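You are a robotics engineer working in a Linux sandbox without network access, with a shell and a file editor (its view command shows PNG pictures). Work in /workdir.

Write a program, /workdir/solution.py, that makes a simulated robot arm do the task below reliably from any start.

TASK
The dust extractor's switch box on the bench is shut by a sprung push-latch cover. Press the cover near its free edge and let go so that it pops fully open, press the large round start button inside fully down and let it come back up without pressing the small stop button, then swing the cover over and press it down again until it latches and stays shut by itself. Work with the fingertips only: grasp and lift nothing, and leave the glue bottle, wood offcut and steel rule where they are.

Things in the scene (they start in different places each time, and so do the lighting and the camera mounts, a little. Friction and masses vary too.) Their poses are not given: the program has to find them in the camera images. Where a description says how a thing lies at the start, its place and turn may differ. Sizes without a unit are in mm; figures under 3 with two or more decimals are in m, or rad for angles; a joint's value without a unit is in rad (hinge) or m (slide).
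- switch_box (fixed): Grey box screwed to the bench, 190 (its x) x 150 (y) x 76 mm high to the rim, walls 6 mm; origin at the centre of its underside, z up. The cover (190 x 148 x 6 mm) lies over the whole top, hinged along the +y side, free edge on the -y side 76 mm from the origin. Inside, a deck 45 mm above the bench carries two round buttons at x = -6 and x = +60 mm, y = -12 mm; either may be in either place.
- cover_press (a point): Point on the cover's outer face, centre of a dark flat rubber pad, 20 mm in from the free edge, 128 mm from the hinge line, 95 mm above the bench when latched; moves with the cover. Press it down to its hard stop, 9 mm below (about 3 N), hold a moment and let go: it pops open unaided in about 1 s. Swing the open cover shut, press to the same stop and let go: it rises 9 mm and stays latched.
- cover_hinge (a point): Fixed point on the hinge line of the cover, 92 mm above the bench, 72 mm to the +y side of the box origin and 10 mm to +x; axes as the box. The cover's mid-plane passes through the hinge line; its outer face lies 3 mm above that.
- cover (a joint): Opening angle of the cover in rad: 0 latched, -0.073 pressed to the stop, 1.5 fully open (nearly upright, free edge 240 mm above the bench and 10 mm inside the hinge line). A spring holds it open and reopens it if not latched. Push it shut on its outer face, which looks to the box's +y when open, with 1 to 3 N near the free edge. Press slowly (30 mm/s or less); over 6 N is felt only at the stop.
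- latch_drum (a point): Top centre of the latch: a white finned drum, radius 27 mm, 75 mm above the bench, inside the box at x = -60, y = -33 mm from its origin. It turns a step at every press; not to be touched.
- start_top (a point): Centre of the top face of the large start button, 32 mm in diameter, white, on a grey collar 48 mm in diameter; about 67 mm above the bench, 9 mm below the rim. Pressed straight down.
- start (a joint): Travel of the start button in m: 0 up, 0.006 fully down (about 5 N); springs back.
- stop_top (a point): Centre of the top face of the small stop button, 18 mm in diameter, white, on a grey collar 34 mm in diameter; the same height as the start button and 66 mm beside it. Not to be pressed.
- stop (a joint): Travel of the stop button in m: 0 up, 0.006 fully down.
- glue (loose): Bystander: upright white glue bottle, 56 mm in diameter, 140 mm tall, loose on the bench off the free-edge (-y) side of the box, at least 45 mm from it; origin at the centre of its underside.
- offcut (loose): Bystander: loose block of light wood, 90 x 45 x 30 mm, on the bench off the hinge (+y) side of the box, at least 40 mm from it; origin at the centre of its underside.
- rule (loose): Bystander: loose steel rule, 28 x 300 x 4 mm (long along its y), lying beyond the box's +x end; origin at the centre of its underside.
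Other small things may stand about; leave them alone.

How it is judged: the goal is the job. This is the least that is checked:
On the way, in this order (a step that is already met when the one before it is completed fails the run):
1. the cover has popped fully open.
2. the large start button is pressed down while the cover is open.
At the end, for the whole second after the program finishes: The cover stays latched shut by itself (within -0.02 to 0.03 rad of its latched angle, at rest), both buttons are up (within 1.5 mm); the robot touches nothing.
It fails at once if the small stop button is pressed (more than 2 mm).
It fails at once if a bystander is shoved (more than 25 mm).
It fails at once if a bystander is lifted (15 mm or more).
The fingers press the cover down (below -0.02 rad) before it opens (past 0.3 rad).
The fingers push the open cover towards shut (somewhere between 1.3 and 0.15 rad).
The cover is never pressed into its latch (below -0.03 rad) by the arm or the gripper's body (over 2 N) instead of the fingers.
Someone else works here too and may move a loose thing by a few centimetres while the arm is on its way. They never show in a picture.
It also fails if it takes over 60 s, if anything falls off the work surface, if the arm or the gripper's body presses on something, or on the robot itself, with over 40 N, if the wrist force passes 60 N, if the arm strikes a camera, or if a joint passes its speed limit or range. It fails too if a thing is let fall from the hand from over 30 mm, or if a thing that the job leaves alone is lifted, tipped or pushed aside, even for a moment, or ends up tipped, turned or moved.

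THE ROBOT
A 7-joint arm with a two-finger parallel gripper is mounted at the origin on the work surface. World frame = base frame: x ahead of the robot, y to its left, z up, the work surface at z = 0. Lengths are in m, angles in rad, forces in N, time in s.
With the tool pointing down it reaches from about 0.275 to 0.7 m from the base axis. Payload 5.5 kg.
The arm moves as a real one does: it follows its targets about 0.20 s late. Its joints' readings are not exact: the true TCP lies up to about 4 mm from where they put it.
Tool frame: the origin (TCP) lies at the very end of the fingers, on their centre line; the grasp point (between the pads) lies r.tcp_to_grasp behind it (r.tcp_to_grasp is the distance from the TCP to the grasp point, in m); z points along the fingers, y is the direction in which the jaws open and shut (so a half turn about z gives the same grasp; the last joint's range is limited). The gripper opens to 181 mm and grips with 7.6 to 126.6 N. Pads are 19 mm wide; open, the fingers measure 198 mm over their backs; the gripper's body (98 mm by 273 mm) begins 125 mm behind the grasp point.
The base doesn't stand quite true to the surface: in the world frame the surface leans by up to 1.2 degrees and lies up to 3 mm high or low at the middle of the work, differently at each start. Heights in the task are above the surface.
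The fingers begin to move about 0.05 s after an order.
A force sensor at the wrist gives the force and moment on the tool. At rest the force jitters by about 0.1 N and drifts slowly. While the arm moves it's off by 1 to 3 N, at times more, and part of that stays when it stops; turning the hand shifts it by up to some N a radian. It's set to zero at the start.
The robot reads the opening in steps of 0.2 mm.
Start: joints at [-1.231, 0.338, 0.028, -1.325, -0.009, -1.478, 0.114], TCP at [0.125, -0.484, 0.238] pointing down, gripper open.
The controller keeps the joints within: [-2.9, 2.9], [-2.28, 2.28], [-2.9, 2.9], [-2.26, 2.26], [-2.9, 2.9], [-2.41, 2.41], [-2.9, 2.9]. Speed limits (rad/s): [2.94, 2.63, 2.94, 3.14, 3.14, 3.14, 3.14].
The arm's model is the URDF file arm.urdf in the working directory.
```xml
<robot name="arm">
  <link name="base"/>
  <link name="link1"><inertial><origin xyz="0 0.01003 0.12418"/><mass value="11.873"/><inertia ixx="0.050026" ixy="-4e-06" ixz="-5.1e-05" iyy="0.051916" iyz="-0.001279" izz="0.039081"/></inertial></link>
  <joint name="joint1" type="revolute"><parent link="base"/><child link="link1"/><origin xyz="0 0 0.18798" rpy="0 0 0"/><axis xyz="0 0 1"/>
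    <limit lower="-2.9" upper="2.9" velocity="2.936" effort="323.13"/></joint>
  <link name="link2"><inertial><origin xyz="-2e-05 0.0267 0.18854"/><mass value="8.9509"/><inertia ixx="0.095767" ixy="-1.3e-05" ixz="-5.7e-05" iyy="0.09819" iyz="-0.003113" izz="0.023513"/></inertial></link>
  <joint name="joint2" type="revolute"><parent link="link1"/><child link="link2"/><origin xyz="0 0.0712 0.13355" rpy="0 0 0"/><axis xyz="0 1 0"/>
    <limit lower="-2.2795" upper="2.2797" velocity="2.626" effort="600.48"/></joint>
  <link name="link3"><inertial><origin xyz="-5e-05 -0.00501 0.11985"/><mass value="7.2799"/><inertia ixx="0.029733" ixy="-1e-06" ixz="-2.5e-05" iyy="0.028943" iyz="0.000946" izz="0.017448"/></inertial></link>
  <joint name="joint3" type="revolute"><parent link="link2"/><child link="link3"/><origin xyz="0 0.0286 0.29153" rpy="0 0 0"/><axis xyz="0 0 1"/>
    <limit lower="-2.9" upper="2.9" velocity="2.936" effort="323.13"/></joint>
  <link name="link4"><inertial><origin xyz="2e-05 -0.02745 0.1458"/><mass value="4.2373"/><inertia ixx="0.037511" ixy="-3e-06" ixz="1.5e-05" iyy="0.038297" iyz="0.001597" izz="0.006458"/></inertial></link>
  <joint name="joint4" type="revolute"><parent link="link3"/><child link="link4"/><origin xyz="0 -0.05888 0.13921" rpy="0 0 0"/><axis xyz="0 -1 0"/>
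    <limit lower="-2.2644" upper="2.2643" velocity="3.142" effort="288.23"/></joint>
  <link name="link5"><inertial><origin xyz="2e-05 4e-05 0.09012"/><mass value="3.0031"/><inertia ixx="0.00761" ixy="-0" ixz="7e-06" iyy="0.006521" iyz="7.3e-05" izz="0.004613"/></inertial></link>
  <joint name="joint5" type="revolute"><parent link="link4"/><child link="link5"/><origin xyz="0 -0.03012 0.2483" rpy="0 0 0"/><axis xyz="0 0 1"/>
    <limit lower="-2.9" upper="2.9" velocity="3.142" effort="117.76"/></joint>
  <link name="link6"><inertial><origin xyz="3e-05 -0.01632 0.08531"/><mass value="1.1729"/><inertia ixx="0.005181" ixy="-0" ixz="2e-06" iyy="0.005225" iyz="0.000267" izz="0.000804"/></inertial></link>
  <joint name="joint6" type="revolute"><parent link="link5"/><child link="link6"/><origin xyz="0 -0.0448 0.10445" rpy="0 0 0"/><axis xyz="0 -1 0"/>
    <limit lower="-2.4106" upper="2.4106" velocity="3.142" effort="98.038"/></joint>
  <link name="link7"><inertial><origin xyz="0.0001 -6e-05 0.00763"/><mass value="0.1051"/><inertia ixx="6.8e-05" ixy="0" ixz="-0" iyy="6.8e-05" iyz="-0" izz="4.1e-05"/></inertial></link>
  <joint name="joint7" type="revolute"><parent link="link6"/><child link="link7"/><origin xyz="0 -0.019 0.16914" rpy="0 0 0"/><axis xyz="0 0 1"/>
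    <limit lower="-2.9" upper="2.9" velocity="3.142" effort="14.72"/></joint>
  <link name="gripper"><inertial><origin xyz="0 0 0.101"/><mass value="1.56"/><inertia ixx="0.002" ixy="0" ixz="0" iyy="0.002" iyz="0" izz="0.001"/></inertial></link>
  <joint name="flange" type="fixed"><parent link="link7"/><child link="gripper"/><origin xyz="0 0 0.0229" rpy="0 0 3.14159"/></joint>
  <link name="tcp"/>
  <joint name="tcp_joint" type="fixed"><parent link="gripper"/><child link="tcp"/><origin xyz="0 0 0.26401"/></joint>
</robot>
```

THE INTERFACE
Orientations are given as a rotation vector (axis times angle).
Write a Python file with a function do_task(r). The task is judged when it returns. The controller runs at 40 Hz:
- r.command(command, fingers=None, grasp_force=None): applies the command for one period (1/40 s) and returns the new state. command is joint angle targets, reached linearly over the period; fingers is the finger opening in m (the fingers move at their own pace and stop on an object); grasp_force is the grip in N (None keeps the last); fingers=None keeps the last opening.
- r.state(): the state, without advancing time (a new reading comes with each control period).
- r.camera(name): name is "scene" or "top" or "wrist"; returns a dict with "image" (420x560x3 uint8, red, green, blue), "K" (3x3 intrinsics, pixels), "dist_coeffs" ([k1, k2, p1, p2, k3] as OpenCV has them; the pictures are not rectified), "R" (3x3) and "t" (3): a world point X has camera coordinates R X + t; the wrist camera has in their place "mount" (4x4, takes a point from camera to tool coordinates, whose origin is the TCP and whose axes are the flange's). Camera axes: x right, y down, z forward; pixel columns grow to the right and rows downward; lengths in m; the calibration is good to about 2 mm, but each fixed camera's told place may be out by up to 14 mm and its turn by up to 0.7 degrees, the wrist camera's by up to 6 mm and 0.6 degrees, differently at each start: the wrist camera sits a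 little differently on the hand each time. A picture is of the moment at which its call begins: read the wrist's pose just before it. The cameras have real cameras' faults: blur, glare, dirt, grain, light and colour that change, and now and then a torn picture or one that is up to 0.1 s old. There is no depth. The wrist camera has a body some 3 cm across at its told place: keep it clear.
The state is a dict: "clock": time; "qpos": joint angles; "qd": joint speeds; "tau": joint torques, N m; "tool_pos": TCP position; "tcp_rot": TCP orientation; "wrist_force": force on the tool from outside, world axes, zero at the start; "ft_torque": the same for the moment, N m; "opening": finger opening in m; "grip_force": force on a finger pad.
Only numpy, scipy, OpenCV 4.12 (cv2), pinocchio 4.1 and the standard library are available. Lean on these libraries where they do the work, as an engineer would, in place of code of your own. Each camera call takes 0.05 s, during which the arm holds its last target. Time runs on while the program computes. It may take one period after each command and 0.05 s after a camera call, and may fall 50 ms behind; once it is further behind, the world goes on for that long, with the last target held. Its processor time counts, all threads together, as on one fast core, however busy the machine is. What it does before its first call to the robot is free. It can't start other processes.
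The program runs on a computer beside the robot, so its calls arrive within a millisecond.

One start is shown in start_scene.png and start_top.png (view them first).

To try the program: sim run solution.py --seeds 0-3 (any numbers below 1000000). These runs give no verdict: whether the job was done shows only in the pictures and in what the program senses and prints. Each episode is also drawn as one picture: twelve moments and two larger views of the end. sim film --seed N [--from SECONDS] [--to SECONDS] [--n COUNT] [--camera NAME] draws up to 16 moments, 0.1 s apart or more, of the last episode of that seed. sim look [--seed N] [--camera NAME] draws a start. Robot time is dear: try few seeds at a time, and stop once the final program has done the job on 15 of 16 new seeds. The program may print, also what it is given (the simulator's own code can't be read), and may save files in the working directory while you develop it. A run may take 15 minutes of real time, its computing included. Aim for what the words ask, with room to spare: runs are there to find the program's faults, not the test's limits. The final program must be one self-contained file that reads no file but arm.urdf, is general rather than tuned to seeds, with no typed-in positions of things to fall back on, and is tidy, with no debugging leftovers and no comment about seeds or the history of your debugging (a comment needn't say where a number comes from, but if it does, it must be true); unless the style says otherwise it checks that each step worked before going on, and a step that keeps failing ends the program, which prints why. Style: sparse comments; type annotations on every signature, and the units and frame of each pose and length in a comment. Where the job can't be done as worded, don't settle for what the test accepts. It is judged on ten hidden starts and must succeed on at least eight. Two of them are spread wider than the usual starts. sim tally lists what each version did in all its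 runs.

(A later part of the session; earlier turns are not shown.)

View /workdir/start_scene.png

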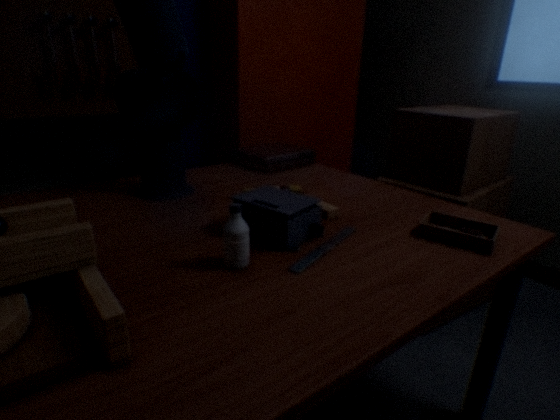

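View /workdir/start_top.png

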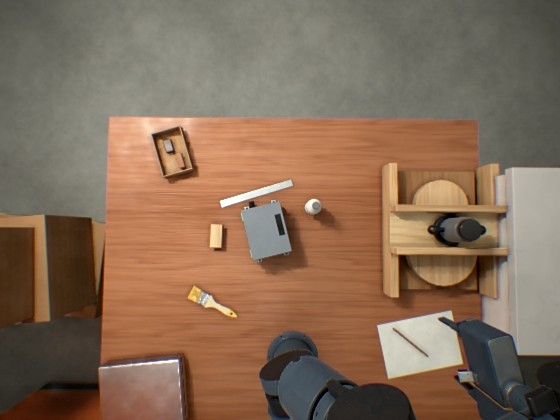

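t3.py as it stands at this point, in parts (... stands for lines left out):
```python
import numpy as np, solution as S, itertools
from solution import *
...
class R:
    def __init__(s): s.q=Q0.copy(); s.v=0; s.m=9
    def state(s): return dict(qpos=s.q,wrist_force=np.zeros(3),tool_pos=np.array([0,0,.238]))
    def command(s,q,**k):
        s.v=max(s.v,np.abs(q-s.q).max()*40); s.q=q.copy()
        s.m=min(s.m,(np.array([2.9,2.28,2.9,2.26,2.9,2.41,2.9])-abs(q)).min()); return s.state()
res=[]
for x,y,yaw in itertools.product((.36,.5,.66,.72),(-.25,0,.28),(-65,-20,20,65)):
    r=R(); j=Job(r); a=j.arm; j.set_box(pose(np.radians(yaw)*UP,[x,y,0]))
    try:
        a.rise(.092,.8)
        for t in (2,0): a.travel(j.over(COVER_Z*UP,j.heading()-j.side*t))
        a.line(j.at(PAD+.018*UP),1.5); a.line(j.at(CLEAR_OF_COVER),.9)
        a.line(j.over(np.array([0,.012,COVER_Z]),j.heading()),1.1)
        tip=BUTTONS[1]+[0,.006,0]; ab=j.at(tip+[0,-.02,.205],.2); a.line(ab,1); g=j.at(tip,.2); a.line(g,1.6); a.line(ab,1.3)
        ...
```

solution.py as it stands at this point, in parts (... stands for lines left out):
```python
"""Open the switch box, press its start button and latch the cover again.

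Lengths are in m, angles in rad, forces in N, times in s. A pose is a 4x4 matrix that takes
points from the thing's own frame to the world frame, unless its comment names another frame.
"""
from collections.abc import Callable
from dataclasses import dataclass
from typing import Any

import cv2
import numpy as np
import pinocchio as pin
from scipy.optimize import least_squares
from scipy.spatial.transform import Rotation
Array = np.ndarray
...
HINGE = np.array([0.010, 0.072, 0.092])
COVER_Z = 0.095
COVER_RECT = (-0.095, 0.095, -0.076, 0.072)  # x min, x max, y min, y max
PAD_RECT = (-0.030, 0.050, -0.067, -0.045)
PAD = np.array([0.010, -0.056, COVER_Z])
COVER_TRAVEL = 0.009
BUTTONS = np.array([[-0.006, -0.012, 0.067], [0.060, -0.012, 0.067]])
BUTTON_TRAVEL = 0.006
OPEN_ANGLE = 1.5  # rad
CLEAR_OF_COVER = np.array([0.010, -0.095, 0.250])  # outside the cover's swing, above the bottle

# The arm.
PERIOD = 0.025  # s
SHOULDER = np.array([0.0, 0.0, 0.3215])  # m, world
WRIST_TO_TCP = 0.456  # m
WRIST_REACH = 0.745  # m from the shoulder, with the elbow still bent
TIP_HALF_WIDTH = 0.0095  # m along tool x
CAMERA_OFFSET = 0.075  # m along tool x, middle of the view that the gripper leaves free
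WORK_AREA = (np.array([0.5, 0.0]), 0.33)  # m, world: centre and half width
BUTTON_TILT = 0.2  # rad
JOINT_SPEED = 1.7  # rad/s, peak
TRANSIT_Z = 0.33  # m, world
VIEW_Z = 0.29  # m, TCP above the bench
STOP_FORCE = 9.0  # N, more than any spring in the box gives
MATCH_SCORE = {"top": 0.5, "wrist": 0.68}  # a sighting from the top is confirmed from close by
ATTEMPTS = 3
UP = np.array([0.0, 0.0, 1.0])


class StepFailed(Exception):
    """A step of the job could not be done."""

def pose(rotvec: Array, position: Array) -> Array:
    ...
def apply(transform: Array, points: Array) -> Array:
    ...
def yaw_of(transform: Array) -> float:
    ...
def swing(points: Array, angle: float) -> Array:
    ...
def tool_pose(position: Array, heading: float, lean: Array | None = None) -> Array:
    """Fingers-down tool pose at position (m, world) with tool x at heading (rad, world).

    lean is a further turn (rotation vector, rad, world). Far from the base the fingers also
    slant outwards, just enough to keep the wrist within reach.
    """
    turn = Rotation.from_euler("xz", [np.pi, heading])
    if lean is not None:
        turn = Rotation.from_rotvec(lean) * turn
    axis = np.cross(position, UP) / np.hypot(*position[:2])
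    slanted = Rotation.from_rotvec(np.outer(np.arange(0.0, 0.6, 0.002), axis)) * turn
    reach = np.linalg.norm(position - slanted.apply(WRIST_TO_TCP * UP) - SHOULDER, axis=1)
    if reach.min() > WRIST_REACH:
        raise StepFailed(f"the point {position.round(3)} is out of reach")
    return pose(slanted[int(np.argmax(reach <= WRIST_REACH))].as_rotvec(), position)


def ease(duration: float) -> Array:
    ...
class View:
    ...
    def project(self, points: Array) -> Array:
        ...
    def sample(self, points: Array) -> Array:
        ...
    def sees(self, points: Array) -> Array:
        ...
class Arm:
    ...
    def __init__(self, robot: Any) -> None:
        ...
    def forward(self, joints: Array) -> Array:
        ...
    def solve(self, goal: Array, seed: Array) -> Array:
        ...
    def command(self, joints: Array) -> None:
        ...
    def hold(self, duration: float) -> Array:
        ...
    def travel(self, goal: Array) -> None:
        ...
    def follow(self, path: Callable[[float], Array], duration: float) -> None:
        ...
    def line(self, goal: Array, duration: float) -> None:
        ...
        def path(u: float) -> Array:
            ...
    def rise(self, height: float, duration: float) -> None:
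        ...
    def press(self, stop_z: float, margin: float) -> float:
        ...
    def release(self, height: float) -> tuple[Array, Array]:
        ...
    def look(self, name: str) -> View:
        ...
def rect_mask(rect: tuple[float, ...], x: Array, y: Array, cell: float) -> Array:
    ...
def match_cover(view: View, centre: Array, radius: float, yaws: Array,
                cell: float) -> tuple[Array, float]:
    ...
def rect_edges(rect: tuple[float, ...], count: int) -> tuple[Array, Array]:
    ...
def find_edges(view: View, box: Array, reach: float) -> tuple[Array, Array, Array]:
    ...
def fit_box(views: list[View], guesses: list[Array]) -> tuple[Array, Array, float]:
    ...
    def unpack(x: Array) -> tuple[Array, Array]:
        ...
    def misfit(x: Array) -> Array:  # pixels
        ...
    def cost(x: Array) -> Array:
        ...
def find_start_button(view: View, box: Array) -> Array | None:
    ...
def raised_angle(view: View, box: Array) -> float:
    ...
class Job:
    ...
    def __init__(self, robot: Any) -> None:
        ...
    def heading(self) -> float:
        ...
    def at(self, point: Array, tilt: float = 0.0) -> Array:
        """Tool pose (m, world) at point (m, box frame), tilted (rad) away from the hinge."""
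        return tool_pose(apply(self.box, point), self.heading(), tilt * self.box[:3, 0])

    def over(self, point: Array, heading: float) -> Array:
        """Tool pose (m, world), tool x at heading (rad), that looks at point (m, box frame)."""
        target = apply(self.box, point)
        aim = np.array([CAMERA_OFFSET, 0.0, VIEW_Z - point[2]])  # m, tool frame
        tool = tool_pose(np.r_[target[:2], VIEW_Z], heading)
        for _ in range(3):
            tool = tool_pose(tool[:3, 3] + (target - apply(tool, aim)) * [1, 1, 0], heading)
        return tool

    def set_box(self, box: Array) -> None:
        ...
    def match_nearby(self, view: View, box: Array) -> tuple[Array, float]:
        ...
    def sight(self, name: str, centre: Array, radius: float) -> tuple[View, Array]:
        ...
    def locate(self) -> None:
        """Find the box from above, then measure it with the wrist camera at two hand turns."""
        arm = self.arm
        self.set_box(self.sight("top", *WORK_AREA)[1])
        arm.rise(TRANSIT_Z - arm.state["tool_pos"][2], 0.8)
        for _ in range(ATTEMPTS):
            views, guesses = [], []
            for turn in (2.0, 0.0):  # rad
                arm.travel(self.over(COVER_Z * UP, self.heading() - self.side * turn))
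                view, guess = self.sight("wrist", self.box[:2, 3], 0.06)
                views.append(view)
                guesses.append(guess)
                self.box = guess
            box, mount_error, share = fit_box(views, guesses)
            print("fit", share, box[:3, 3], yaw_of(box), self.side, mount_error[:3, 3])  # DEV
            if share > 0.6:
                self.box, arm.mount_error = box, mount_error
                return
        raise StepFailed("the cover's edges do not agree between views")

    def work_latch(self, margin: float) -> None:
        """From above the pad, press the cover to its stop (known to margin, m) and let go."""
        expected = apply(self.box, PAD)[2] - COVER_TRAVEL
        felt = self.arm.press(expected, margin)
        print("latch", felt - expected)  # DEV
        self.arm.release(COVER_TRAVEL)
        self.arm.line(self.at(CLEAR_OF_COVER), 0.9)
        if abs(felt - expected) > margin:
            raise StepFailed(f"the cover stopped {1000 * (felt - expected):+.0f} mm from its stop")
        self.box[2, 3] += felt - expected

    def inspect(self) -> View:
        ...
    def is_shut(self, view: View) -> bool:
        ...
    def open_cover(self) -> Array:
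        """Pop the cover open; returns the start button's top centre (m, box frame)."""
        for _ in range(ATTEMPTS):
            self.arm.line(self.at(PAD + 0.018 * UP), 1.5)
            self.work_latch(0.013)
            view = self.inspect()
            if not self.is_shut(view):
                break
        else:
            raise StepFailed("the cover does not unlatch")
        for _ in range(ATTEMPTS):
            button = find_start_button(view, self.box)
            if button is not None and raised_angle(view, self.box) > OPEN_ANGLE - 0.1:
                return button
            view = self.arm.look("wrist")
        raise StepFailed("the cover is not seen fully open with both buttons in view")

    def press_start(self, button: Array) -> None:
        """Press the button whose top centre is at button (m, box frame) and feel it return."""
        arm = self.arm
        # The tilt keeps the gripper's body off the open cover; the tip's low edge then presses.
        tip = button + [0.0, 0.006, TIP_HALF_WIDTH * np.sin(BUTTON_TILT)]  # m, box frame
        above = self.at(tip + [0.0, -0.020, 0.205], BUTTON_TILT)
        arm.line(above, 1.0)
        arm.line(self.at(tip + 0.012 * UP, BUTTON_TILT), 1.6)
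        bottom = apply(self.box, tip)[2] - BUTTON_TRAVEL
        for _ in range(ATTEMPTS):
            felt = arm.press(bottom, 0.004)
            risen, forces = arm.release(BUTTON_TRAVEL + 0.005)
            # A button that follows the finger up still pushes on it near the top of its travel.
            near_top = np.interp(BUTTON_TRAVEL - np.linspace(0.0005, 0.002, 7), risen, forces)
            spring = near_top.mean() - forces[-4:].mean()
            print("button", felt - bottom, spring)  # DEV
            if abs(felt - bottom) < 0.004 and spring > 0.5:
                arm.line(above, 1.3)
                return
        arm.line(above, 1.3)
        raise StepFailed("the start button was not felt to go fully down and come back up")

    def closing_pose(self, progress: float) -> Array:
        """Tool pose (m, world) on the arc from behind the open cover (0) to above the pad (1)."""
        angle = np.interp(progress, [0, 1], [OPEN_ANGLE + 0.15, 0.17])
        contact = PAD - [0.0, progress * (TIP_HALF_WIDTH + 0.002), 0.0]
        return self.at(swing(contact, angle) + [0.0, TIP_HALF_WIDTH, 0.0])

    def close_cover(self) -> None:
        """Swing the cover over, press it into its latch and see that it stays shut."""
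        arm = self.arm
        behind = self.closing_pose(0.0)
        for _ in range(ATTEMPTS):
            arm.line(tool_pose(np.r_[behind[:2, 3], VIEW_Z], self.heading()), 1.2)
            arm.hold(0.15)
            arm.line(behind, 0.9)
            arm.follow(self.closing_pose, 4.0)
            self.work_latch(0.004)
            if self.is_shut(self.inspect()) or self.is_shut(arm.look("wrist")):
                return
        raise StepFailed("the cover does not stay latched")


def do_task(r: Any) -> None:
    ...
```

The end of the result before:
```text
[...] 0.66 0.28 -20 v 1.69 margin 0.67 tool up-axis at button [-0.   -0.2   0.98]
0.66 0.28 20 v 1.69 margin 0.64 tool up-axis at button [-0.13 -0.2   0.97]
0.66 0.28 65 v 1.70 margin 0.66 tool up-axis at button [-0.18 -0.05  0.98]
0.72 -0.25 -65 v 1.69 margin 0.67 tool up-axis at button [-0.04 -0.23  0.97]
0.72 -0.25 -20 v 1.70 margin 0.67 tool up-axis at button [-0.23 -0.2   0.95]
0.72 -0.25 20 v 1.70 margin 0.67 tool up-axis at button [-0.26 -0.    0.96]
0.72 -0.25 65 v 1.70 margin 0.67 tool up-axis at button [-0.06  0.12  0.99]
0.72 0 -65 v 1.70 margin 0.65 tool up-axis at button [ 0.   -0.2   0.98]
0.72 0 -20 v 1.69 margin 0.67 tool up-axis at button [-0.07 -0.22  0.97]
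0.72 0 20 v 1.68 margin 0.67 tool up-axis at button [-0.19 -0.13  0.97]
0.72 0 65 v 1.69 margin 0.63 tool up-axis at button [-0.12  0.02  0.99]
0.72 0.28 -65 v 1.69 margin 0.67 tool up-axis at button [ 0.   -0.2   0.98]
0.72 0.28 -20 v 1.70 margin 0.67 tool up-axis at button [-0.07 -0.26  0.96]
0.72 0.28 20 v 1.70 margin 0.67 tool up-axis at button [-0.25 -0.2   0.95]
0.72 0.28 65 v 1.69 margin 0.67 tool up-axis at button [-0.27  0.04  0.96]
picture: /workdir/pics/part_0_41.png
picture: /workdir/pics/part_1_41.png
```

```bash
cd /workdir; python3 - <<'E'
s=open('solution.py').read()
s=s.replace('''    if lean is not None:
        turn = Rotation.from_rotvec(lean) * turn
    axis = np.cross(position, UP) / np.hypot(*position[:2])
''','''    axis = np.cross(position, UP)
    if lean is not None:
        turn = Rotation.from_rotvec(lean) * turn
        axis -= lean * (axis @ lean) / (lean @ lean)
    axis /= np.linalg.norm(axis)
''')
s=s.replace("slant outwards, just enough to keep the wrist within reach.","slant outwards, just enough to keep the wrist within reach and without undoing the lean.")
s=s.replace('''        return tool_pose(apply(self.box, point), self.heading(), tilt * self.box[:3, 0])''','''        lean = tilt * self.box[:3, 0] if tilt else None
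        return tool_pose(apply(self.box, point), self.heading(), lean)''')
s=s.replace("WRIST_REACH = 0.745","WRIST_REACH = 0.755")
s=s.replace('''        above = self.at(tip + [0.0, -0.020, 0.205], BUTTON_TILT)
''','''        above = self.at(tip + [0.0, -0.020, 0.205])
''')
s=s.replace('''        arm.line(self.at(tip + 0.012 * UP, BUTTON_TILT), 1.6)
''','''        leaning = self.at(tip + 0.075 * UP, BUTTON_TILT)
        arm.line(leaning, 1.1)
        arm.line(self.at(tip + 0.012 * UP, BUTTON_TILT), 1.0)
''')
s=s.replace('''            if abs(felt - bottom) < 0.004 and spring > 0.5:
                arm.line(above, 1.3)
                return
        arm.line(above, 1.3)
        raise StepFailed(''','''            worked = abs(felt - bottom) < 0.004 and spring > 0.5
            if worked:
                break
        arm.line(leaning, 0.8)
        arm.line(above, 1.0)
        if not worked:
            raise StepFailed(''')
open('solution.py','w').write(s)
s=open('t3.py').read()
s=s.replace("ab=j.at(tip+[0,-.02,.205],.2); a.line(ab,1); g=j.at(tip,.2); a.line(g,1.6); a.line(ab,1.3)","ab=j.at(tip+[0,-.02,.205]); a.line(ab,1); l=j.at(tip+.075*UP,.2); a.line(l,1.1); g=j.at(tip,.2); a.line(g,1.); a.line(l,.8); a.line(ab,1.)")
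s=s.replace("(.36,.5,.66,.72),(-.25,0,.28),(-65,-20,20,65)","(.36,.6,.66,.70),(-.2,0,.2),(-50,0,30,50)")
open('t3.py','w').write(s)
E
python3 t3.py
```

View /workdir/pics/part_0_41.png

View /workdir/pics/part_1_41.png

```text
0.36 -0.2 -50 v 1.68 margin 0.39 tool up-axis at button [-0.   -0.2   0.98]
0.36 -0.2 0 v 1.70 margin 0.52 tool up-axis at button [ 0.   -0.2   0.98]
0.36 -0.2 30 v 1.70 margin 0.45 tool up-axis at button [ 0.   -0.2   0.98]
0.36 -0.2 50 v 1.70 margin 0.40 tool up-axis at button [ 0.   -0.2   0.98]
0.36 0 -50 v 1.70 margin 0.17 tool up-axis at button [-0.   -0.2   0.98]
0.36 0 0 v 1.69 margin 0.31 tool up-axis at button [-0.   -0.2   0.98]
0.36 0 30 v 1.69 margin 0.37 tool up-axis at button [ 0.   -0.2   0.98]
0.36 0 50 v 1.70 margin 0.36 tool up-axis at button [ 0.   -0.2   0.98]
0.36 0.2 -50 v 1.69 margin 0.13 tool up-axis at button [-0.   -0.2   0.98]
0.36 0.2 0 v 1.70 margin 0.37 tool up-axis at button [-0.   -0.2   0.98]
0.36 0.2 30 v 1.70 margin 0.45 tool up-axis at button [ 0.   -0.2   0.98]
0.36 0.2 50 v 1.69 margin 0.50 tool up-axis at button [ 0.   -0.2   0.98]
0.6 -0.2 -50 v 1.69 margin 0.62 tool up-axis at button [-0.   -0.2   0.98]
0.6 -0.2 0 v 1.68 margin 0.57 tool up-axis at button [ 0.   -0.2   0.98]
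0.6 -0.2 30 v 1.69 margin 0.58 tool up-axis at button [-0.05 -0.2   0.98]
0.6 -0.2 50 v 1.69 margin 0.58 tool up-axis at button [-0.08 -0.2   0.98]
0.6 0 -50 v 1.69 margin 0.63 tool up-axis at button [-0.   -0.2   0.98]
0.6 0 0 v 1.70 margin 0.58 tool up-axis at button [-0.   -0.2   0.98]
0.6 0 30 v 1.70 margin 0.64 tool up-axis at button [ 0.   -0.2   0.98]
0.6 0 50 v 1.70 margin 0.63 tool up-axis at button [ 0.   -0.2   0.98]
0.6 0.2 -50 v 1.70 margin 0.58 tool up-axis at button [-0.   -0.2   0.98]
0.6 0.2 0 v 1.69 margin 0.58 tool up-axis at button [-0.   -0.2   0.98]
0.6 0.2 30 v 1.69 margin 0.56 tool up-axis at button [ 0.   -0.2   0.98]
0.6 0.2 50 v 1.69 margin 0.63 tool up-axis at button [-0.02 -0.2   0.98]
0.66 -0.2 -50 v 1.70 margin 0.59 tool up-axis at button [-0.   -0.2   0.98]
0.66 -0.2 0 v 1.69 margin 0.57 tool up-axis at button [-0.12 -0.2   0.97]
0.66 -0.2 30 v 1.69 margin 0.56 tool up-axis at button [-0.24 -0.2   0.95]
0.66 -0.2 50 FAIL the point [ 0.703 -0.158  0.142] is out of reach
0.66 0 -50 v 1.69 margin 0.58 tool up-axis at button [-0.   -0.2   0.98]
0.66 0 0 v 1.70 margin 0.61 tool up-axis at button [-0.   -0.2   0.98]
0.66 0 30 v 1.68 margin 0.55 tool up-axis at button [-0.09 -0.2   0.98]
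0.66 0 50 v 1.70 margin 0.58 tool up-axis at button [-0.15 -0.2   0.97]
0.66 0.2 -50 v 1.70 margin 0.56 tool up-axis at button [-0.   -0.2   0.98]
0.66 0.2 0 v 1.69 margin 0.57 tool up-axis at button [-0.   -0.2   0.98]
0.66 0.2 30 v 1.68 margin 0.56 tool up-axis at button [-0.1  -0.2   0.97]
0.66 0.2 50 v 1.70 margin 0.58 tool up-axis at button [-0.18 -0.2   0.96]
0.7 -0.2 -50 v 1.69 margin 0.65 tool up-axis at button [-0.01 -0.2   0.98]
0.7 -0.2 0 v 1.70 margin 0.62 tool up-axis at button [-0.2  -0.2   0.96]
0.7 -0.2 30 v 1.69 margin 0.61 tool up-axis at button [-0.37 -0.2   0.91]
0.7 -0.2 50 FAIL the point [ 0.743 -0.158  0.142] is out of reach
0.7 0 -50 v 1.69 margin 0.58 tool up-axis at button [-0.   -0.2   0.98]
0.7 0 0 v 1.69 margin 0.57 tool up-axis at button [-0.08 -0.2   0.98]
0.7 0 30 v 1.69 margin 0.60 tool up-axis at button [-0.19 -0.2   0.96]
0.7 0 50 v 1.69 margin 0.57 tool up-axis at button [-0.3  -0.2   0.93]
0.7 0.2 -50 v 1.69 margin 0.60 tool up-axis at button [-0.   -0.2   0.98]
0.7 0.2 0 v 1.70 margin 0.62 tool up-axis at button [-0.08 -0.2   0.98]
0.7 0.2 30 v 1.70 margin 0.62 tool up-axis at button [-0.19 -0.2   0.96]
0.7 0.2 50 v 1.69 margin 0.64 tool up-axis at button [-0.28 -0.2   0.94]
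```

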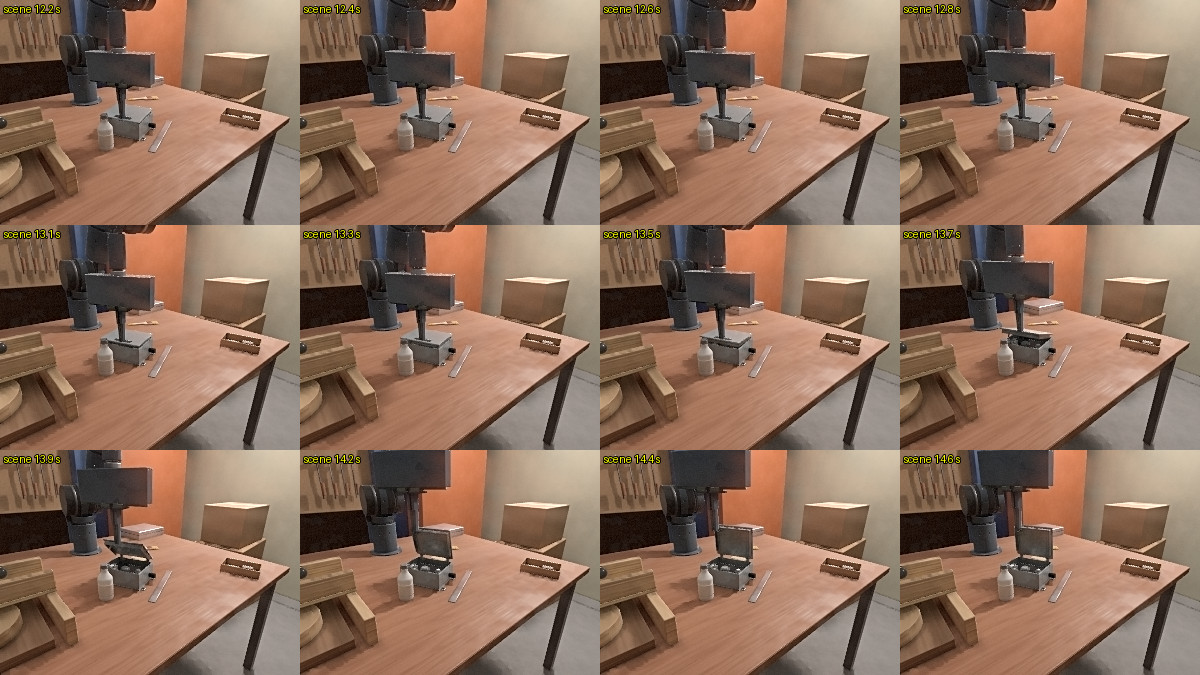

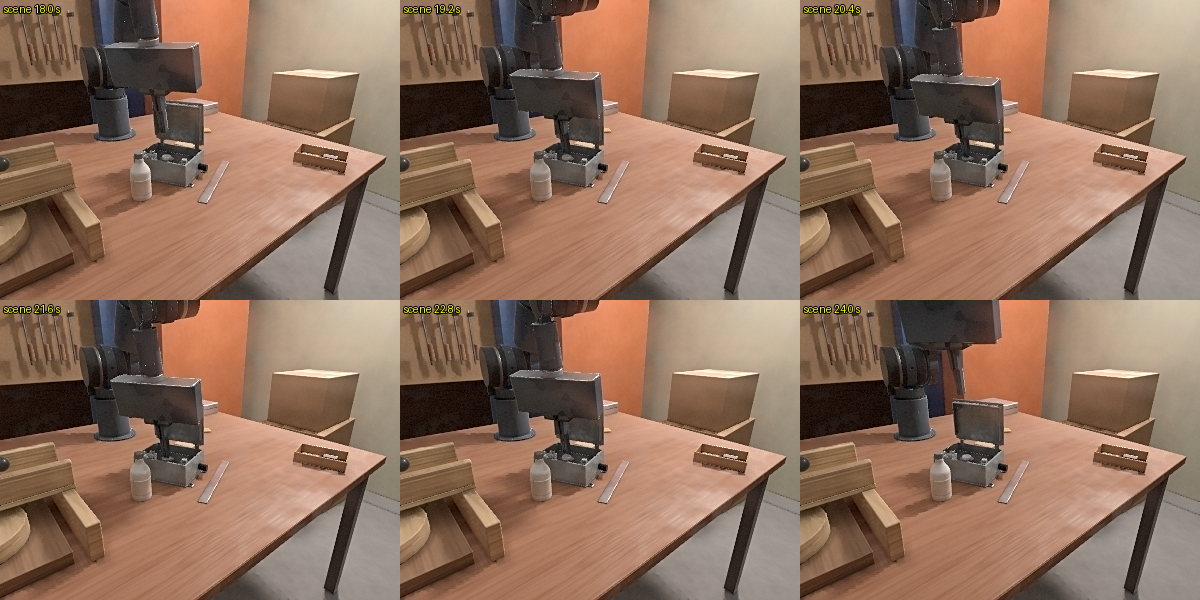

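```bash
cd /workdir; python3 - <<'E'
s=''.join(l for l in open('solution.py') if '# DEV' not in l)
s=s.replace('''                self.box, arm.mount_error = box, mount_error
''','''                self.box, arm.mount_error = box, mount_error
                print(f"Box at {box[:2, 3].round(3)} m, turned {yaw_of(box):.2f} rad.")
''')
s=s.replace('''            button = find_start_button(view, self.box)
            if button is not None and raised_angle(view, self.box) > OPEN_ANGLE - 0.1:
''','''            button, angle = find_start_button(view, self.box), raised_angle(view, self.box)
            if button is not None and angle > OPEN_ANGLE - 0.1:
                print(f"Cover open at {angle:.2f} rad; start button at box x = {button[0]} m.")
''')
s=s.replace('''come back up")
''','''come back up")
        print(f"Start button bottomed {1000 * (felt - bottom):+.1f} mm from the expected depth "
              f"and came back up pushing {spring:.1f} N.")
''')
s=s.replace('''            if self.is_shut(self.inspect()) or self.is_shut(arm.look("wrist")):
                return
''','''            if self.stays_shut():
                return
''')
s=s.replace('''    def close_cover(''','''    def stays_shut(self) -> bool:
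        """Whether the released cover is seen shut (True) or has sprung open again (False)."""
        view = self.inspect()
        for _ in range(ATTEMPTS):
            if self.is_shut(view):
                return True
            if find_start_button(view, self.box) is not None:
                return False
            view = self.arm.look("wrist")
        raise StepFailed("the cover is seen neither shut nor open")

    def close_cover(''')
s=s.replace('''        above = self.at(tip + [0.0, -0.020, 0.205])
        arm.line(above, 1.0)
        leaning = self.at(tip + 0.075 * UP, BUTTON_TILT)
''','''        above = self.at(tip + [0.0, -0.020, 0.205])  # m, world
        leaning = self.at(tip + 0.075 * UP, BUTTON_TILT)  # m, world
        arm.line(above, 1.0)
''')
s=s.replace("bottom = apply(self.box, tip)[2] - BUTTON_TRAVEL\n","bottom = apply(self.box, tip)[2] - BUTTON_TRAVEL  # m, world z\n")
s=s.replace("PAD)[2] - COVER_TRAVEL\n","PAD)[2] - COVER_TRAVEL  # m, world z\n")
s=s.replace("TIP_HALF_WIDTH + 0.002), 0.0]\n","TIP_HALF_WIDTH + 0.002), 0.0]  # m, box frame\n")
s=s.replace("behind = self.closing_pose(0.0)\n","behind = self.closing_pose(0.0)  # m, world\n")
s=s.replace("        target = apply(self.box, point)\n","        target = apply(self.box, point)  # m, world\n")
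s=s.replace("STOP_FORCE = 9.0  # N, more than any spring in the box gives\n","STOP_FORCE = 9.0  # N, more than any spring in the box gives\nABORT_FORCE = 30.0  # N\n").replace(") > 30.0:",") > ABORT_FORCE:")
s=s.replace('''unless its comment names another frame.
''','''unless its comment names another frame.
The box frame has its origin under the box's centre, x along the hinge, y towards it and z up.
''')
open('solution.py','w').write(s)
E
awk 'length>100' solution.py; cat solution.py; sim run solution.py --seeds 100-103
```

```text
"""Open the switch box, press its start button and latch the cover again.

Lengths are in m, angles in rad, forces in N, times in s. A pose is a 4x4 matrix that takes
points from the thing's own frame to the world frame, unless its comment names another frame.
The box frame has its origin under the box's centre, x along the hinge, y towards it and z up.
"""
from collections.abc import Callable
from dataclasses import dataclass
from typing import Any

import cv2
import numpy as np
import pinocchio as pin
from scipy.optimize import least_squares
from scipy.spatial.transform import Rotation

Array = np.ndarray
cv2.setNumThreads(1)

# The switch box: m, box frame.
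HINGE = np.array([0.010, 0.072, 0.092])
COVER_Z = 0.095
COVER_RECT = (-0.095, 0.095, -0.076, 0.072)  # x min, x max, y min, y max
PAD_RECT = (-0.030, 0.050, -0.067, -0.045)
PAD = np.array([0.010, -0.056, COVER_Z])
COVER_TRAVEL = 0.009
BUTTONS = np.array([[-0.006, -0.012, 0.067], [0.060, -0.012, 0.067]])
BUTTON_TRAVEL = 0.006
OPEN_ANGLE = 1.5  # rad
CLEAR_OF_COVER = np.array([0.010, -0.095, 0.250])  # outside the cover's swing, above the bottle

# The arm.
PERIOD = 0.025  # s
SHOULDER = np.array([0.0, 0.0, 0.3215])  # m, world
WRIST_TO_TCP = 0.456  # m
WRIST_REACH = 0.755  # m from the shoulder, with the elbow still bent
TIP_HALF_WIDTH = 0.0095  # m along tool x
CAMERA_OFFSET = 0.075  # m along tool x, middle of the view that the gripper leaves free
WORK_AREA = (np.array([0.5, 0.0]), 0.33)  # m, world: centre and half width
BUTTON_TILT = 0.2  # rad
JOINT_SPEED = 1.7  # rad/s, peak
TRANSIT_Z = 0.33  # m, world
VIEW_Z = 0.29  # m, TCP above the bench
STOP_FORCE = 9.0  # N, more than any spring in the box gives
ABORT_FORCE = 30.0  # N
MATCH_SCORE = {"top": 0.5, "wrist": 0.68}  # a sighting from the top is confirmed from close by
ATTEMPTS = 3
UP = np.array([0.0, 0.0, 1.0])


class StepFailed(Exception):
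    """A step of the job could not be done."""


def pose(rotvec: Array, position: Array) -> Array:
    """Pose from a rotation vector (rad) and a position (m), both in the parent frame."""
    out = np.eye(4)
    out[:3, :3] = Rotation.from_rotvec(rotvec).as_matrix()
    out[:3, 3] = position
    return out


def apply(transform: Array, points: Array) -> Array:
    """Points (m) taken from a pose's own frame to its parent frame."""
    return points @ transform[:3, :3].T + transform[:3, 3]


def yaw_of(transform: Array) -> float:
    """Heading (rad, world) of a pose's x axis."""
    return float(np.arctan2(transform[1, 0], transform[0, 0]))


def swing(points: Array, angle: float) -> Array:
    """Where points of the latched cover (m, box frame) lie when it is open by angle (rad)."""
    return Rotation.from_rotvec([-angle, 0.0, 0.0]).apply(points - HINGE) + HINGE


def tool_pose(position: Array, heading: float, lean: Array | None = None) -> Array:
    """Fingers-down tool pose at position (m, world) with tool x at heading (rad, world).

    lean is a further turn (rotation vector, rad, world). Far from the base the fingers also
    slant outwards, just enough to keep the wrist within reach and without undoing the lean.
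    """
    turn = Rotation.from_euler("xz", [np.pi, heading])
    axis = np.cross(position, UP)
    if lean is not None:
        turn = Rotation.from_rotvec(lean) * turn
        axis -= lean * (axis @ lean) / (lean @ lean)
    axis /= np.linalg.norm(axis)
    slanted = Rotation.from_rotvec(np.outer(np.arange(0.0, 0.6, 0.002), axis)) * turn
    reach = np.linalg.norm(position - slanted.apply(WRIST_TO_TCP * UP) - SHOULDER, axis=1)
    if reach.min() > WRIST_REACH:
        raise StepFailed(f"the point {position.round(3)} is out of reach")
    return pose(slanted[int(np.argmax(reach <= WRIST_REACH))].as_rotvec(), position)


def ease(duration: float) -> Array:
    """Minimum-jerk progress from 0 to 1, one value per period of duration (s)."""
    count = int(np.ceil(duration / PERIOD))
    u = np.arange(1, count + 1) / count
    return u**3 * (10 - 15 * u + 6 * u**2)


@dataclass
class View:
    """A picture and the camera that took it."""

    image: Array  # log of red, green, blue
    K: Array  # pixels
    dist: Array
    camera: Array  # camera pose: m, world
    last_row: float  # the gripper hides the rows below this one

    def project(self, points: Array) -> Array:
        """Pixels of points (m, world)."""
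        local = apply(np.linalg.inv(self.camera), points.reshape(-1, 3))
        xy = local[:, :2] / local[:, 2:]
        r2 = (xy**2).sum(axis=1, keepdims=True)
        k1, k2, p1, p2, k3 = self.dist
        tangential = 2 * xy * (xy @ [p2, p1])[:, None] + r2 * [p2, p1]
        xy = xy * (1 + r2 * (k1 + r2 * (k2 + r2 * k3))) + tangential
        return (xy @ self.K[:2, :2].T + self.K[:2, 2]).reshape(*points.shape[:-1], 2)

    def sample(self, points: Array) -> Array:
        """Log colours at a 2-D grid of points (m, world)."""
        pixels = self.project(points).astype(np.float32)
        return cv2.remap(self.image, pixels, None, cv2.INTER_LINEAR,
                         borderMode=cv2.BORDER_REPLICATE)

    def sees(self, points: Array) -> Array:
        """Which points (m, world) are in the picture and clear of the gripper."""
        pixels = self.project(points)
        return ((pixels > 2) & (pixels < [self.image.shape[1] - 3, self.last_row])).all(axis=-1)


class Arm:
    """Motion, touch and sight, with the fingers shut to make one blunt tip."""

    def __init__(self, robot: Any) -> None:
        self.model = pin.buildModelFromUrdf("arm.urdf")
        self.data = self.model.createData()
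        self.tcp = self.model.getFrameId("tcp")
        self.robot = robot
        self.state = robot.state()
        self.target = np.array(self.state["qpos"])  # rad
        self.mount_error = np.eye(4)  # true wrist camera pose: m, told camera frame

    def forward(self, joints: Array) -> Array:
        """Tool pose (m, world) at joints (rad)."""
        pin.framesForwardKinematics(self.model, self.data, joints)
        return self.data.oMf[self.tcp].homogeneous.copy()

    def solve(self, goal: Array, seed: Array) -> Array:
        """Joints (rad) near seed for the tool pose goal (m, world); joint 3 is left as it is."""
        joints, free = seed.copy(), [0, 1, 3, 4, 5, 6]
        for _ in range(100):
            now = self.forward(joints)
            error = np.r_[goal[:3, 3] - now[:3, 3], pin.log3(goal[:3, :3] @ now[:3, :3].T)]
            if np.linalg.norm(error) < 1e-6:
                return joints
            jacobian = pin.computeFrameJacobian(self.model, self.data, joints, self.tcp,
                                                pin.LOCAL_WORLD_ALIGNED)[:, free]
            step = np.linalg.solve(jacobian.T @ jacobian + 1e-6 * np.eye(6), jacobian.T @ error)
            joints[free] += step / max(1.0, np.abs(step).max() / 0.2)
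        raise StepFailed(f"no joint angles reach {goal[:3, 3].round(3)}")

    def command(self, joints: Array) -> None:
        """Head for joints (rad) for one period."""
        low, high = self.model.lowerPositionLimit, self.model.upperPositionLimit
        if np.any(joints < low + 0.02) or np.any(joints > high - 0.02):
            raise StepFailed("the motion would take a joint out of its range")
        self.target = joints
        self.state = self.robot.command(joints, fingers=0.0, grasp_force=20.0)

    def hold(self, duration: float) -> Array:
        """Keep the target for duration (s); returns the closing wrist force (N, world)."""
        forces = []
        for _ in range(round(duration / PERIOD)):
            self.command(self.target)
            forces.append(self.state["wrist_force"])
        return np.mean(forces[-4:], axis=0)

    def travel(self, goal: Array) -> None:
        """Move in joint space to the tool pose goal (m, world)."""
        start, end = self.target, self.solve(goal, self.target)
        end[6] = (end[6] + np.pi) % (2 * np.pi) - np.pi
        for u in ease(max(0.9, 1.875 * np.abs(end - start).max() / JOINT_SPEED)):
            self.command(start + u * (end - start))

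    def follow(self, path: Callable[[float], Array], duration: float) -> None:
        """Trace path, a tool pose (m, world) for each value from 0 to 1, in duration (s)."""
        for u in ease(duration):
            self.command(self.solve(path(u), self.target))
            if np.linalg.norm(self.state["wrist_force"]) > ABORT_FORCE:
                self.command(np.array(self.state["qpos"]))
                raise StepFailed("the hand met something unexpected")

    def line(self, goal: Array, duration: float) -> None:
        """Move straight to the tool pose goal (m, world) in duration (s)."""
        start = self.forward(self.target)
        turn = pin.log3(goal[:3, :3] @ start[:3, :3].T)

        def path(u: float) -> Array:
            out = pose(u * turn, start[:3, 3] + u * (goal[:3, 3] - start[:3, 3]))
            out[:3, :3] = out[:3, :3] @ start[:3, :3]
            return out

        self.follow(path, duration)

    def rise(self, height: float, duration: float) -> None:
        """Raise the tool by height (m, world z) in duration (s)."""
        self.line(pose(np.zeros(3), height * UP) @ self.forward(self.target), duration)

    def press(self, stop_z: float, margin: float) -> float:
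        """Press down to a hard stop expected within margin (m) of stop_z (m, world) and dwell.

        Returns the height (m, world) at which the stop was felt.
        """
        rest = self.hold(0.4)
        goal = self.forward(self.target)
        while self.state["wrist_force"][2] - rest[2] < STOP_FORCE:
            if goal[2, 3] < stop_z - margin - 0.003:
                raise StepFailed("no hard stop was felt where there should be one")
            goal[2, 3] -= PERIOD * (0.020 if goal[2, 3] > stop_z + margin else 0.005)
            self.command(self.solve(goal, self.target))
        felt_z = float(self.state["tool_pos"][2])
        goal[2, 3] = felt_z - 0.0003  # the target runs ahead of the arm: take that lead back
        self.command(self.solve(goal, self.target))
        self.hold(0.5)
        return felt_z

    def release(self, height: float) -> tuple[Array, Array]:
        """Lift slowly until the tool itself has risen by height (m); the joints stick at first.

        Returns the heights risen (m) and the upward forces (N) along the way.
        """
        goal, start_z = self.forward(self.target), self.state["tool_pos"][2]
        risen, forces = [0.0], [self.state["wrist_force"][2]]
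        while risen[-1] < height and goal[2, 3] < start_z + height + 0.020:
            goal[2, 3] += PERIOD * 0.012
            self.command(self.solve(goal, self.target))
            risen.append(self.state["tool_pos"][2] - start_z)
            forces.append(self.state["wrist_force"][2])
        return np.array(risen), np.array(forces)

    def look(self, name: str) -> View:
        """The median of three pictures from a camera, taken with the arm at rest."""
        if name == "wrist":
            self.hold(0.55)
        state = self.robot.state()
        shots = [self.robot.camera(name) for _ in range(3)]
        shot = shots[0]
        a, b, c = (s["image"] for s in shots)
        median = np.maximum(np.minimum(a, b), np.minimum(np.maximum(a, b), c))
        image = np.log(median.astype(np.float32) + 10)
        view = View(image, shot["K"], shot["dist_coeffs"], np.eye(4), image.shape[0] - 3)
        if name == "wrist":
            tool = pose(state["tcp_rot"], state["tool_pos"])
            view.camera = tool @ shot["mount"] @ self.mount_error
            view.last_row = view.project(apply(tool, np.array([0.014, 0.0, 0.0])))[1]
        else:
            view.camera[:3, :3] = shot["R"].T
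            view.camera[:3, 3] = -shot["R"].T @ shot["t"]
        return view


def rect_mask(rect: tuple[float, ...], x: Array, y: Array, cell: float) -> Array:
    """Share of each grid cell at x, y, of size cell, that rect covers (all m, box frame)."""
    along = np.clip(np.minimum(x - rect[0], rect[1] - x) / cell + 0.5, 0, 1)
    across = np.clip(np.minimum(y - rect[2], rect[3] - y) / cell + 0.5, 0, 1)
    return np.outer(across, along).astype(np.float32)


def match_cover(view: View, centre: Array, radius: float, yaws: Array,
                cell: float) -> tuple[Array, float]:
    """Best box pose (m, world) for a shut cover, and its score out of 1.

    Searches radius (m) about centre (m, world xy) in steps of cell (m), at yaws (rad, world),
    for a rectangle greyer than the bench with a dark pad in the right place.
    """
    half = round((radius + 0.15) / cell)
    x, y = np.meshgrid(*[np.arange(-half, half + 1) * cell] * 2)
    plan = view.sample(np.dstack([x + centre[0], y + centre[1], np.full_like(x, COVER_Z)]))
    cues = np.dstack([plan[..., 2] - plan[..., 0], plan[..., 1]])

    nx, ny = round(0.120 / cell), round(0.100 / cell)
    tx, ty = np.arange(-nx, nx + 1) * cell, np.arange(-ny, ny + 1) * cell
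    outline = rect_mask(COVER_RECT, tx, ty, cell)
    inner = outline > 0.99
    left, top, width, height = cv2.boundingRect(inner.astype(np.uint8))
    face = -rect_mask(PAD_RECT, tx, ty, cell)[top:top + height, left:left + width]

    best, best_score = np.eye(4), -np.inf
    for yaw in yaws:
        turn = cv2.getRotationMatrix2D((half, half), np.degrees(yaw), 1.0)
        grey, light = cv2.split(cv2.warpAffine(cues, turn, x.shape,
                                               borderMode=cv2.BORDER_REPLICATE))
        score = cv2.matchTemplate(grey, outline, cv2.TM_CCOEFF_NORMED)
        rows, columns = score.shape
        score += cv2.matchTemplate(light, face, cv2.TM_CCOEFF_NORMED)[
            top:top + rows, left:left + columns]
        _, peak, _, (column, row) = cv2.minMaxLoc(score / 2)
        if peak > best_score:
            offset = np.array([column + nx - half, row + ny - half, 0]) * cell
            best = pose(yaw * UP, np.r_[centre, 0.0]) @ pose(np.zeros(3), offset)
            best_score = peak
    return best, best_score


def rect_edges(rect: tuple[float, ...], count: int) -> tuple[Array, Array]:
    """count points on each side of a rect on the shut cover, and normals (m, box frame)."""
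    corners = np.array([[rect[i], rect[j], COVER_Z] for i, j in ((0, 2), (1, 2), (1, 3), (0, 3))])
    sides = np.roll(corners, -1, axis=0) - corners
    points = corners[:, None] + np.linspace(0.12, 0.88, count)[:, None] * sides[:, None]
    normals = np.cross(sides, UP) / np.linalg.norm(sides, axis=1, keepdims=True)
    return points.reshape(-1, 3), np.repeat(normals, count, axis=0)


def find_edges(view: View, box: Array, reach: float) -> tuple[Array, Array, Array]:
    """Edges of the cover and pad within reach (m) of where box (m, world) puts them.

    Returns the model points (m, box frame), their pixels and the unit normals in the picture.
    """
    points, normals = map(np.vstack, zip(rect_edges(COVER_RECT, 20), rect_edges(PAD_RECT, 8)))
    offsets = np.arange(-reach - 0.002, reach + 0.002, 0.00025)  # m
    rays = apply(box, points[:, None] + offsets[:, None] * normals[:, None])
    profiles = cv2.GaussianBlur(view.sample(rays), (13, 1), 2.5)
    strength = np.linalg.norm(np.gradient(profiles, axis=1), axis=2)
    found = np.argmax(strength * (np.abs(offsets) <= reach), axis=1)
    pixels = view.project(rays)
    across = pixels[:, -1] - pixels[:, 0]
    across /= np.linalg.norm(across, axis=1, keepdims=True)
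    seen = view.sees(rays).all(axis=1)
    return points[seen], pixels[np.arange(len(found)), found][seen], across[seen]


def fit_box(views: list[View], guesses: list[Array]) -> tuple[Array, Array, float]:
    """Fit the box and the wrist camera's seat together to views with different hand turns.

    guesses are box poses (m, world), one per view. Returns the box pose (m, world), the true
    camera pose (m, told camera frame) and the share of edge points that agree.
    """
    start = guesses[0]
    # Expected spread of box turn (rad) and place (m), then of camera turn and place.
    spread = np.array([0.012, 0.012, 0.2, 0.05, 0.05, 0.004] + [0.006] * 3 + [0.003] * 3)

    def unpack(x: Array) -> tuple[Array, Array]:
        x = x * spread
        return start @ pose(x[:3], x[3:6]), pose(x[6:9], x[9:])

    def misfit(x: Array) -> Array:  # pixels
        box, error = unpack(x)
        out = []
        for view, (points, pixels, across) in zip(views, edges):
            moved = View(view.image, view.K, view.dist, view.camera @ error, view.last_row)
            out.append(((moved.project(apply(box, points)) - pixels) * across).sum(axis=1))
        return np.concatenate(out)

    def cost(x: Array) -> Array:
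        return np.r_[0.3 * np.arcsinh(misfit(x)), x]

    x = np.zeros(12)
    for reach in (0.006, 0.003):
        edges = [find_edges(view, guess, reach) for view, guess in zip(views, guesses)]
        x = least_squares(lambda v: np.r_[0.3 * misfit(v), v], x).x
        x = least_squares(cost, x, max_nfev=15).x
        box, error = unpack(x)
        guesses = [v.camera @ np.linalg.inv(v.camera @ error) @ box for v in views]
    return box, error, float(np.mean(np.abs(misfit(x)) < 1.5))


def find_start_button(view: View, box: Array) -> Array | None:
    """Top centre of the large button (m, box frame), or None if the buttons are not seen."""
    turns = np.linspace(0.0, 2 * np.pi, 36, endpoint=False)
    circle = np.column_stack([np.cos(turns), np.sin(turns), np.zeros_like(turns)])
    # Rings (m) that lie on either button, on the large one only, and on the deck around both.
    rings = np.array([0.004, 0.0125, 0.027])[:, None, None] * circle
    centre, middle, deck = np.transpose(
        [np.median(view.sample(apply(box, b + rings)).mean(axis=2), axis=1) for b in BUTTONS])
    dimming = centre - middle
    if np.min(centre - deck) < 0.4 or np.ptp(dimming) < 0.2:
        return None
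    return BUTTONS[np.argmin(dimming)]


def raised_angle(view: View, box: Array) -> float:
    """Angle (rad) of a raised cover, from where the corners of its free edge meet the bench."""
    x = np.r_[np.linspace(-0.090, -0.070, 10), np.linspace(0.070, 0.090, 10)]  # m, box frame
    edge = np.column_stack([x, np.full_like(x, COVER_RECT[2]), np.full_like(x, COVER_Z)])
    angles = np.arange(0.9, 1.68, 0.01)
    colours = view.sample(apply(box, np.array([swing(edge, angle) for angle in angles])))
    grey = (colours[..., 2] - colours[..., 0]).mean(axis=1)
    drop = np.convolve(grey, [-1, -1, -1, 0, 1, 1, 1], mode="valid")
    return float(angles[3 + np.argmax(drop)])


class Job:
    """The steps of the task, each of which checks its own result."""

    def __init__(self, robot: Any) -> None:
        self.arm = Arm(robot)
        self.box = np.eye(4)  # m, world
        self.side = 1.0  # the sign of box y on which the wrist camera is kept

    def heading(self) -> float:
        """Heading of tool x (rad, world) that lays the gripper's long side along the hinge."""
        return yaw_of(self.box) + self.side * np.pi / 2

    def at(self, point: Array, tilt: float = 0.0) -> Array:
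        """Tool pose (m, world) at point (m, box frame), tilted (rad) away from the hinge."""
        lean = tilt * self.box[:3, 0] if tilt else None
        return tool_pose(apply(self.box, point), self.heading(), lean)

    def over(self, point: Array, heading: float) -> Array:
        """Tool pose (m, world), tool x at heading (rad), that looks at point (m, box frame)."""
        target = apply(self.box, point)  # m, world
        aim = np.array([CAMERA_OFFSET, 0.0, VIEW_Z - point[2]])  # m, tool frame
        tool = tool_pose(np.r_[target[:2], VIEW_Z], heading)
        for _ in range(3):
            tool = tool_pose(tool[:3, 3] + (target - apply(tool, aim)) * [1, 1, 0], heading)
        return tool

    def set_box(self, box: Array) -> None:
        """Adopt a box pose (m, world) and the camera side that needs the least wrist turn."""
        self.box = box
        self.side = -1.0 if np.sin(yaw_of(box) - np.arctan2(box[1, 3], box[0, 3])) > 0 else 1.0

    def match_nearby(self, view: View, box: Array) -> tuple[Array, float]:
        """Closest match (pose: m, world; score) for a shut cover near box (m, world)."""
        yaws = yaw_of(box) + np.radians(np.arange(-4.5, 5.0, 1.5))
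        return match_cover(view, box[:2, 3], 0.012, yaws, 0.002)

    def sight(self, name: str, centre: Array, radius: float) -> tuple[View, Array]:
        """A view and the box pose (m, world) found within radius (m) of centre (m, world xy)."""
        for _ in range(ATTEMPTS):
            view = self.arm.look(name)
            rough, _ = match_cover(view, centre, radius, np.radians(np.arange(0, 360, 4)), 0.006)
            box, score = self.match_nearby(view, rough)
            if score > MATCH_SCORE[name]:
                return view, box
        raise StepFailed(f"the {name} camera does not show the shut switch box")

    def locate(self) -> None:
        """Find the box from above, then measure it with the wrist camera at two hand turns."""
        arm = self.arm
        self.set_box(self.sight("top", *WORK_AREA)[1])
        arm.rise(TRANSIT_Z - arm.state["tool_pos"][2], 0.8)
        for _ in range(ATTEMPTS):
            views, guesses = [], []
            for turn in (2.0, 0.0):  # rad
                arm.travel(self.over(COVER_Z * UP, self.heading() - self.side * turn))
                view, guess = self.sight("wrist", self.box[:2, 3], 0.06)
                views.append(view)
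                guesses.append(guess)
                self.box = guess
            box, mount_error, share = fit_box(views, guesses)
            if share > 0.6:
                self.box, arm.mount_error = box, mount_error
                print(f"Box at {box[:2, 3].round(3)} m, turned {yaw_of(box):.2f} rad.")
                return
        raise StepFailed("the cover's edges do not agree between views")

    def work_latch(self, margin: float) -> None:
        """From above the pad, press the cover to its stop (known to margin, m) and let go."""
        expected = apply(self.box, PAD)[2] - COVER_TRAVEL  # m, world z
        felt = self.arm.press(expected, margin)
        self.arm.release(COVER_TRAVEL)
        self.arm.line(self.at(CLEAR_OF_COVER), 0.9)
        if abs(felt - expected) > margin:
            raise StepFailed(f"the cover stopped {1000 * (felt - expected):+.0f} mm from its stop")
        self.box[2, 3] += felt - expected

    def inspect(self) -> View:
        """Look down on the box from where the cover is in view, whether shut or open."""
        self.arm.line(self.over(np.array([0.0, 0.012, COVER_Z]), self.heading()), 1.1)
        return self.arm.look("wrist")

    def is_shut(self, view: View) -> bool:
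        found, score = self.match_nearby(view, self.box)
        shift = np.linalg.norm(found[:2, 3] - self.box[:2, 3])  # m
        return bool(score > MATCH_SCORE["wrist"] and shift < 0.008)

    def open_cover(self) -> Array:
        """Pop the cover open; returns the start button's top centre (m, box frame)."""
        for _ in range(ATTEMPTS):
            self.arm.line(self.at(PAD + 0.018 * UP), 1.5)
            self.work_latch(0.013)
            view = self.inspect()
            if not self.is_shut(view):
                break
        else:
            raise StepFailed("the cover does not unlatch")
        for _ in range(ATTEMPTS):
            button, angle = find_start_button(view, self.box), raised_angle(view, self.box)
            if button is not None and angle > OPEN_ANGLE - 0.1:
                print(f"Cover open at {angle:.2f} rad; start button at box x = {button[0]} m.")
                return button
            view = self.arm.look("wrist")
        raise StepFailed("the cover is not seen fully open with both buttons in view")

    def press_start(self, button: Array) -> None:
        """Press the button whose top centre is at button (m, box frame) and feel it return."""
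        arm = self.arm
        # The tilt keeps the gripper's body off the open cover; the tip's low edge then presses.
        tip = button + [0.0, 0.006, TIP_HALF_WIDTH * np.sin(BUTTON_TILT)]  # m, box frame
        above = self.at(tip + [0.0, -0.020, 0.205])  # m, world
        leaning = self.at(tip + 0.075 * UP, BUTTON_TILT)  # m, world
        arm.line(above, 1.0)
        arm.line(leaning, 1.1)
        arm.line(self.at(tip + 0.012 * UP, BUTTON_TILT), 1.0)
        bottom = apply(self.box, tip)[2] - BUTTON_TRAVEL  # m, world z
        for _ in range(ATTEMPTS):
            felt = arm.press(bottom, 0.004)
            risen, forces = arm.release(BUTTON_TRAVEL + 0.005)
            # A button that follows the finger up still pushes on it near the top of its travel.
            near_top = np.interp(BUTTON_TRAVEL - np.linspace(0.0005, 0.002, 7), risen, forces)
            spring = near_top.mean() - forces[-4:].mean()
            worked = abs(felt - bottom) < 0.004 and spring > 0.5
            if worked:
                break
        arm.line(leaning, 0.8)
        arm.line(above, 1.0)
        if not worked:
            raise StepFailed("the start button was not felt to go fully down and come back up")
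        print(f"Start button bottomed {1000 * (felt - bottom):+.1f} mm from the expected depth "
              f"and came back up pushing {spring:.1f} N.")

    def closing_pose(self, progress: float) -> Array:
        """Tool pose (m, world) on the arc from behind the open cover (0) to above the pad (1)."""
        angle = np.interp(progress, [0, 1], [OPEN_ANGLE + 0.15, 0.17])
        contact = PAD - [0.0, progress * (TIP_HALF_WIDTH + 0.002), 0.0]  # m, box frame
        return self.at(swing(contact, angle) + [0.0, TIP_HALF_WIDTH, 0.0])

    def stays_shut(self) -> bool:
        """Whether the released cover is seen shut (True) or has sprung open again (False)."""
        view = self.inspect()
        for _ in range(ATTEMPTS):
            if self.is_shut(view):
                return True
            if find_start_button(view, self.box) is not None:
                return False
            view = self.arm.look("wrist")
        raise StepFailed("the cover is seen neither shut nor open")

    def close_cover(self) -> None:
        """Swing the cover over, press it into its latch and see that it stays shut."""
        arm = self.arm
        behind = self.closing_pose(0.0)  # m, world
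        for _ in range(ATTEMPTS):
            arm.line(tool_pose(np.r_[behind[:2, 3], VIEW_Z], self.heading()), 1.2)
            arm.hold(0.15)
            arm.line(behind, 0.9)
            arm.follow(self.closing_pose, 4.0)
            self.work_latch(0.004)
            if self.stays_shut():
                return
        raise StepFailed("the cover does not stay latched")


def do_task(r: Any) -> None:
    job = Job(r)
    try:
        job.locate()
        job.press_start(job.open_cover())
        job.close_cover()
    except StepFailed as failure:
        print(f"Stopped: {failure}.")
    else:
        print("Done: the start button was pressed and the cover is latched.")
seed 100: ran (40.03 s, 0.62 s of it while the program computed)
  peaks (forces smoothed over 0.04 s; joint_speed as a share of its limit): {'wrist_N': 17.92, 'joint_speed': 0.56}
  printed:
    Box at [ 0.541 -0.069] m, turned -0.47 rad.
    Cover open at 1.50 rad; start button at box x = -0.006 m.
    Start button bottomed -0.9 mm from the expected depth and came back up pushing 1.8 N.
    Done: the start button was pressed and the cover is latched.
seed 101: ran (40.18 s, 0.65 s of it while the program computed)
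  peaks (forces smoothed over 0.04 s; joint_speed as a share of its limit): {'wrist_N': 16.78, 'joint_speed': 0.56}
  printed:
    Box at [0.6   0.057] m, turned 0.48 rad.
    Cover open at 1.52 rad; start button at box x = 0.06 m.
    Start button bottomed -0.7 mm from the expected depth and came back up pushing 2.1 N.
    Done: the start button was pressed and the cover is latched.
seed 102: ran (39.89 s, 0.59 s of it while the program computed)
  peaks (forces smoothed over 0.04 s; joint_speed as a share of its limit): {'wrist_N': 18.2, 'joint_speed': 0.56}
  printed:
    Box at [0.52  0.011] m, turned -0.16 rad.
    Cover open at 1.49 rad; start button at box x = 0.06 m.
    Start button bottomed -0.6 mm from the expected depth and came back up pushing 2.2 N.
    Done: the start button was pressed and the cover is latched.
seed 103: ran (39.93 s, 0.55 s of it while the program computed)
  peaks (forces smoothed over 0.04 s; joint_speed as a share of its limit): {'wrist_N': 18.5, 'joint_speed': 0.55}
  printed:
    Box at [ 0.481 -0.121] m, turned 0.16 rad.
    Cover open at 1.50 rad; start button at box x = -0.006 m.
    Start button bottomed -0.8 mm from the expected depth and came back up pushing 1.9 N.
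    Done: the start button was pressed and the cover is latched.
seed 100 drawn, picture: /workdir/pics/film_15_100.png
seed 101 drawn, picture: /workdir/pics/film_15_101.png
seed 102 drawn, picture: /workdir/pics/film_15_102.png
seed 103 drawn, picture: /workdir/pics/film_15_103.png
4 run
```

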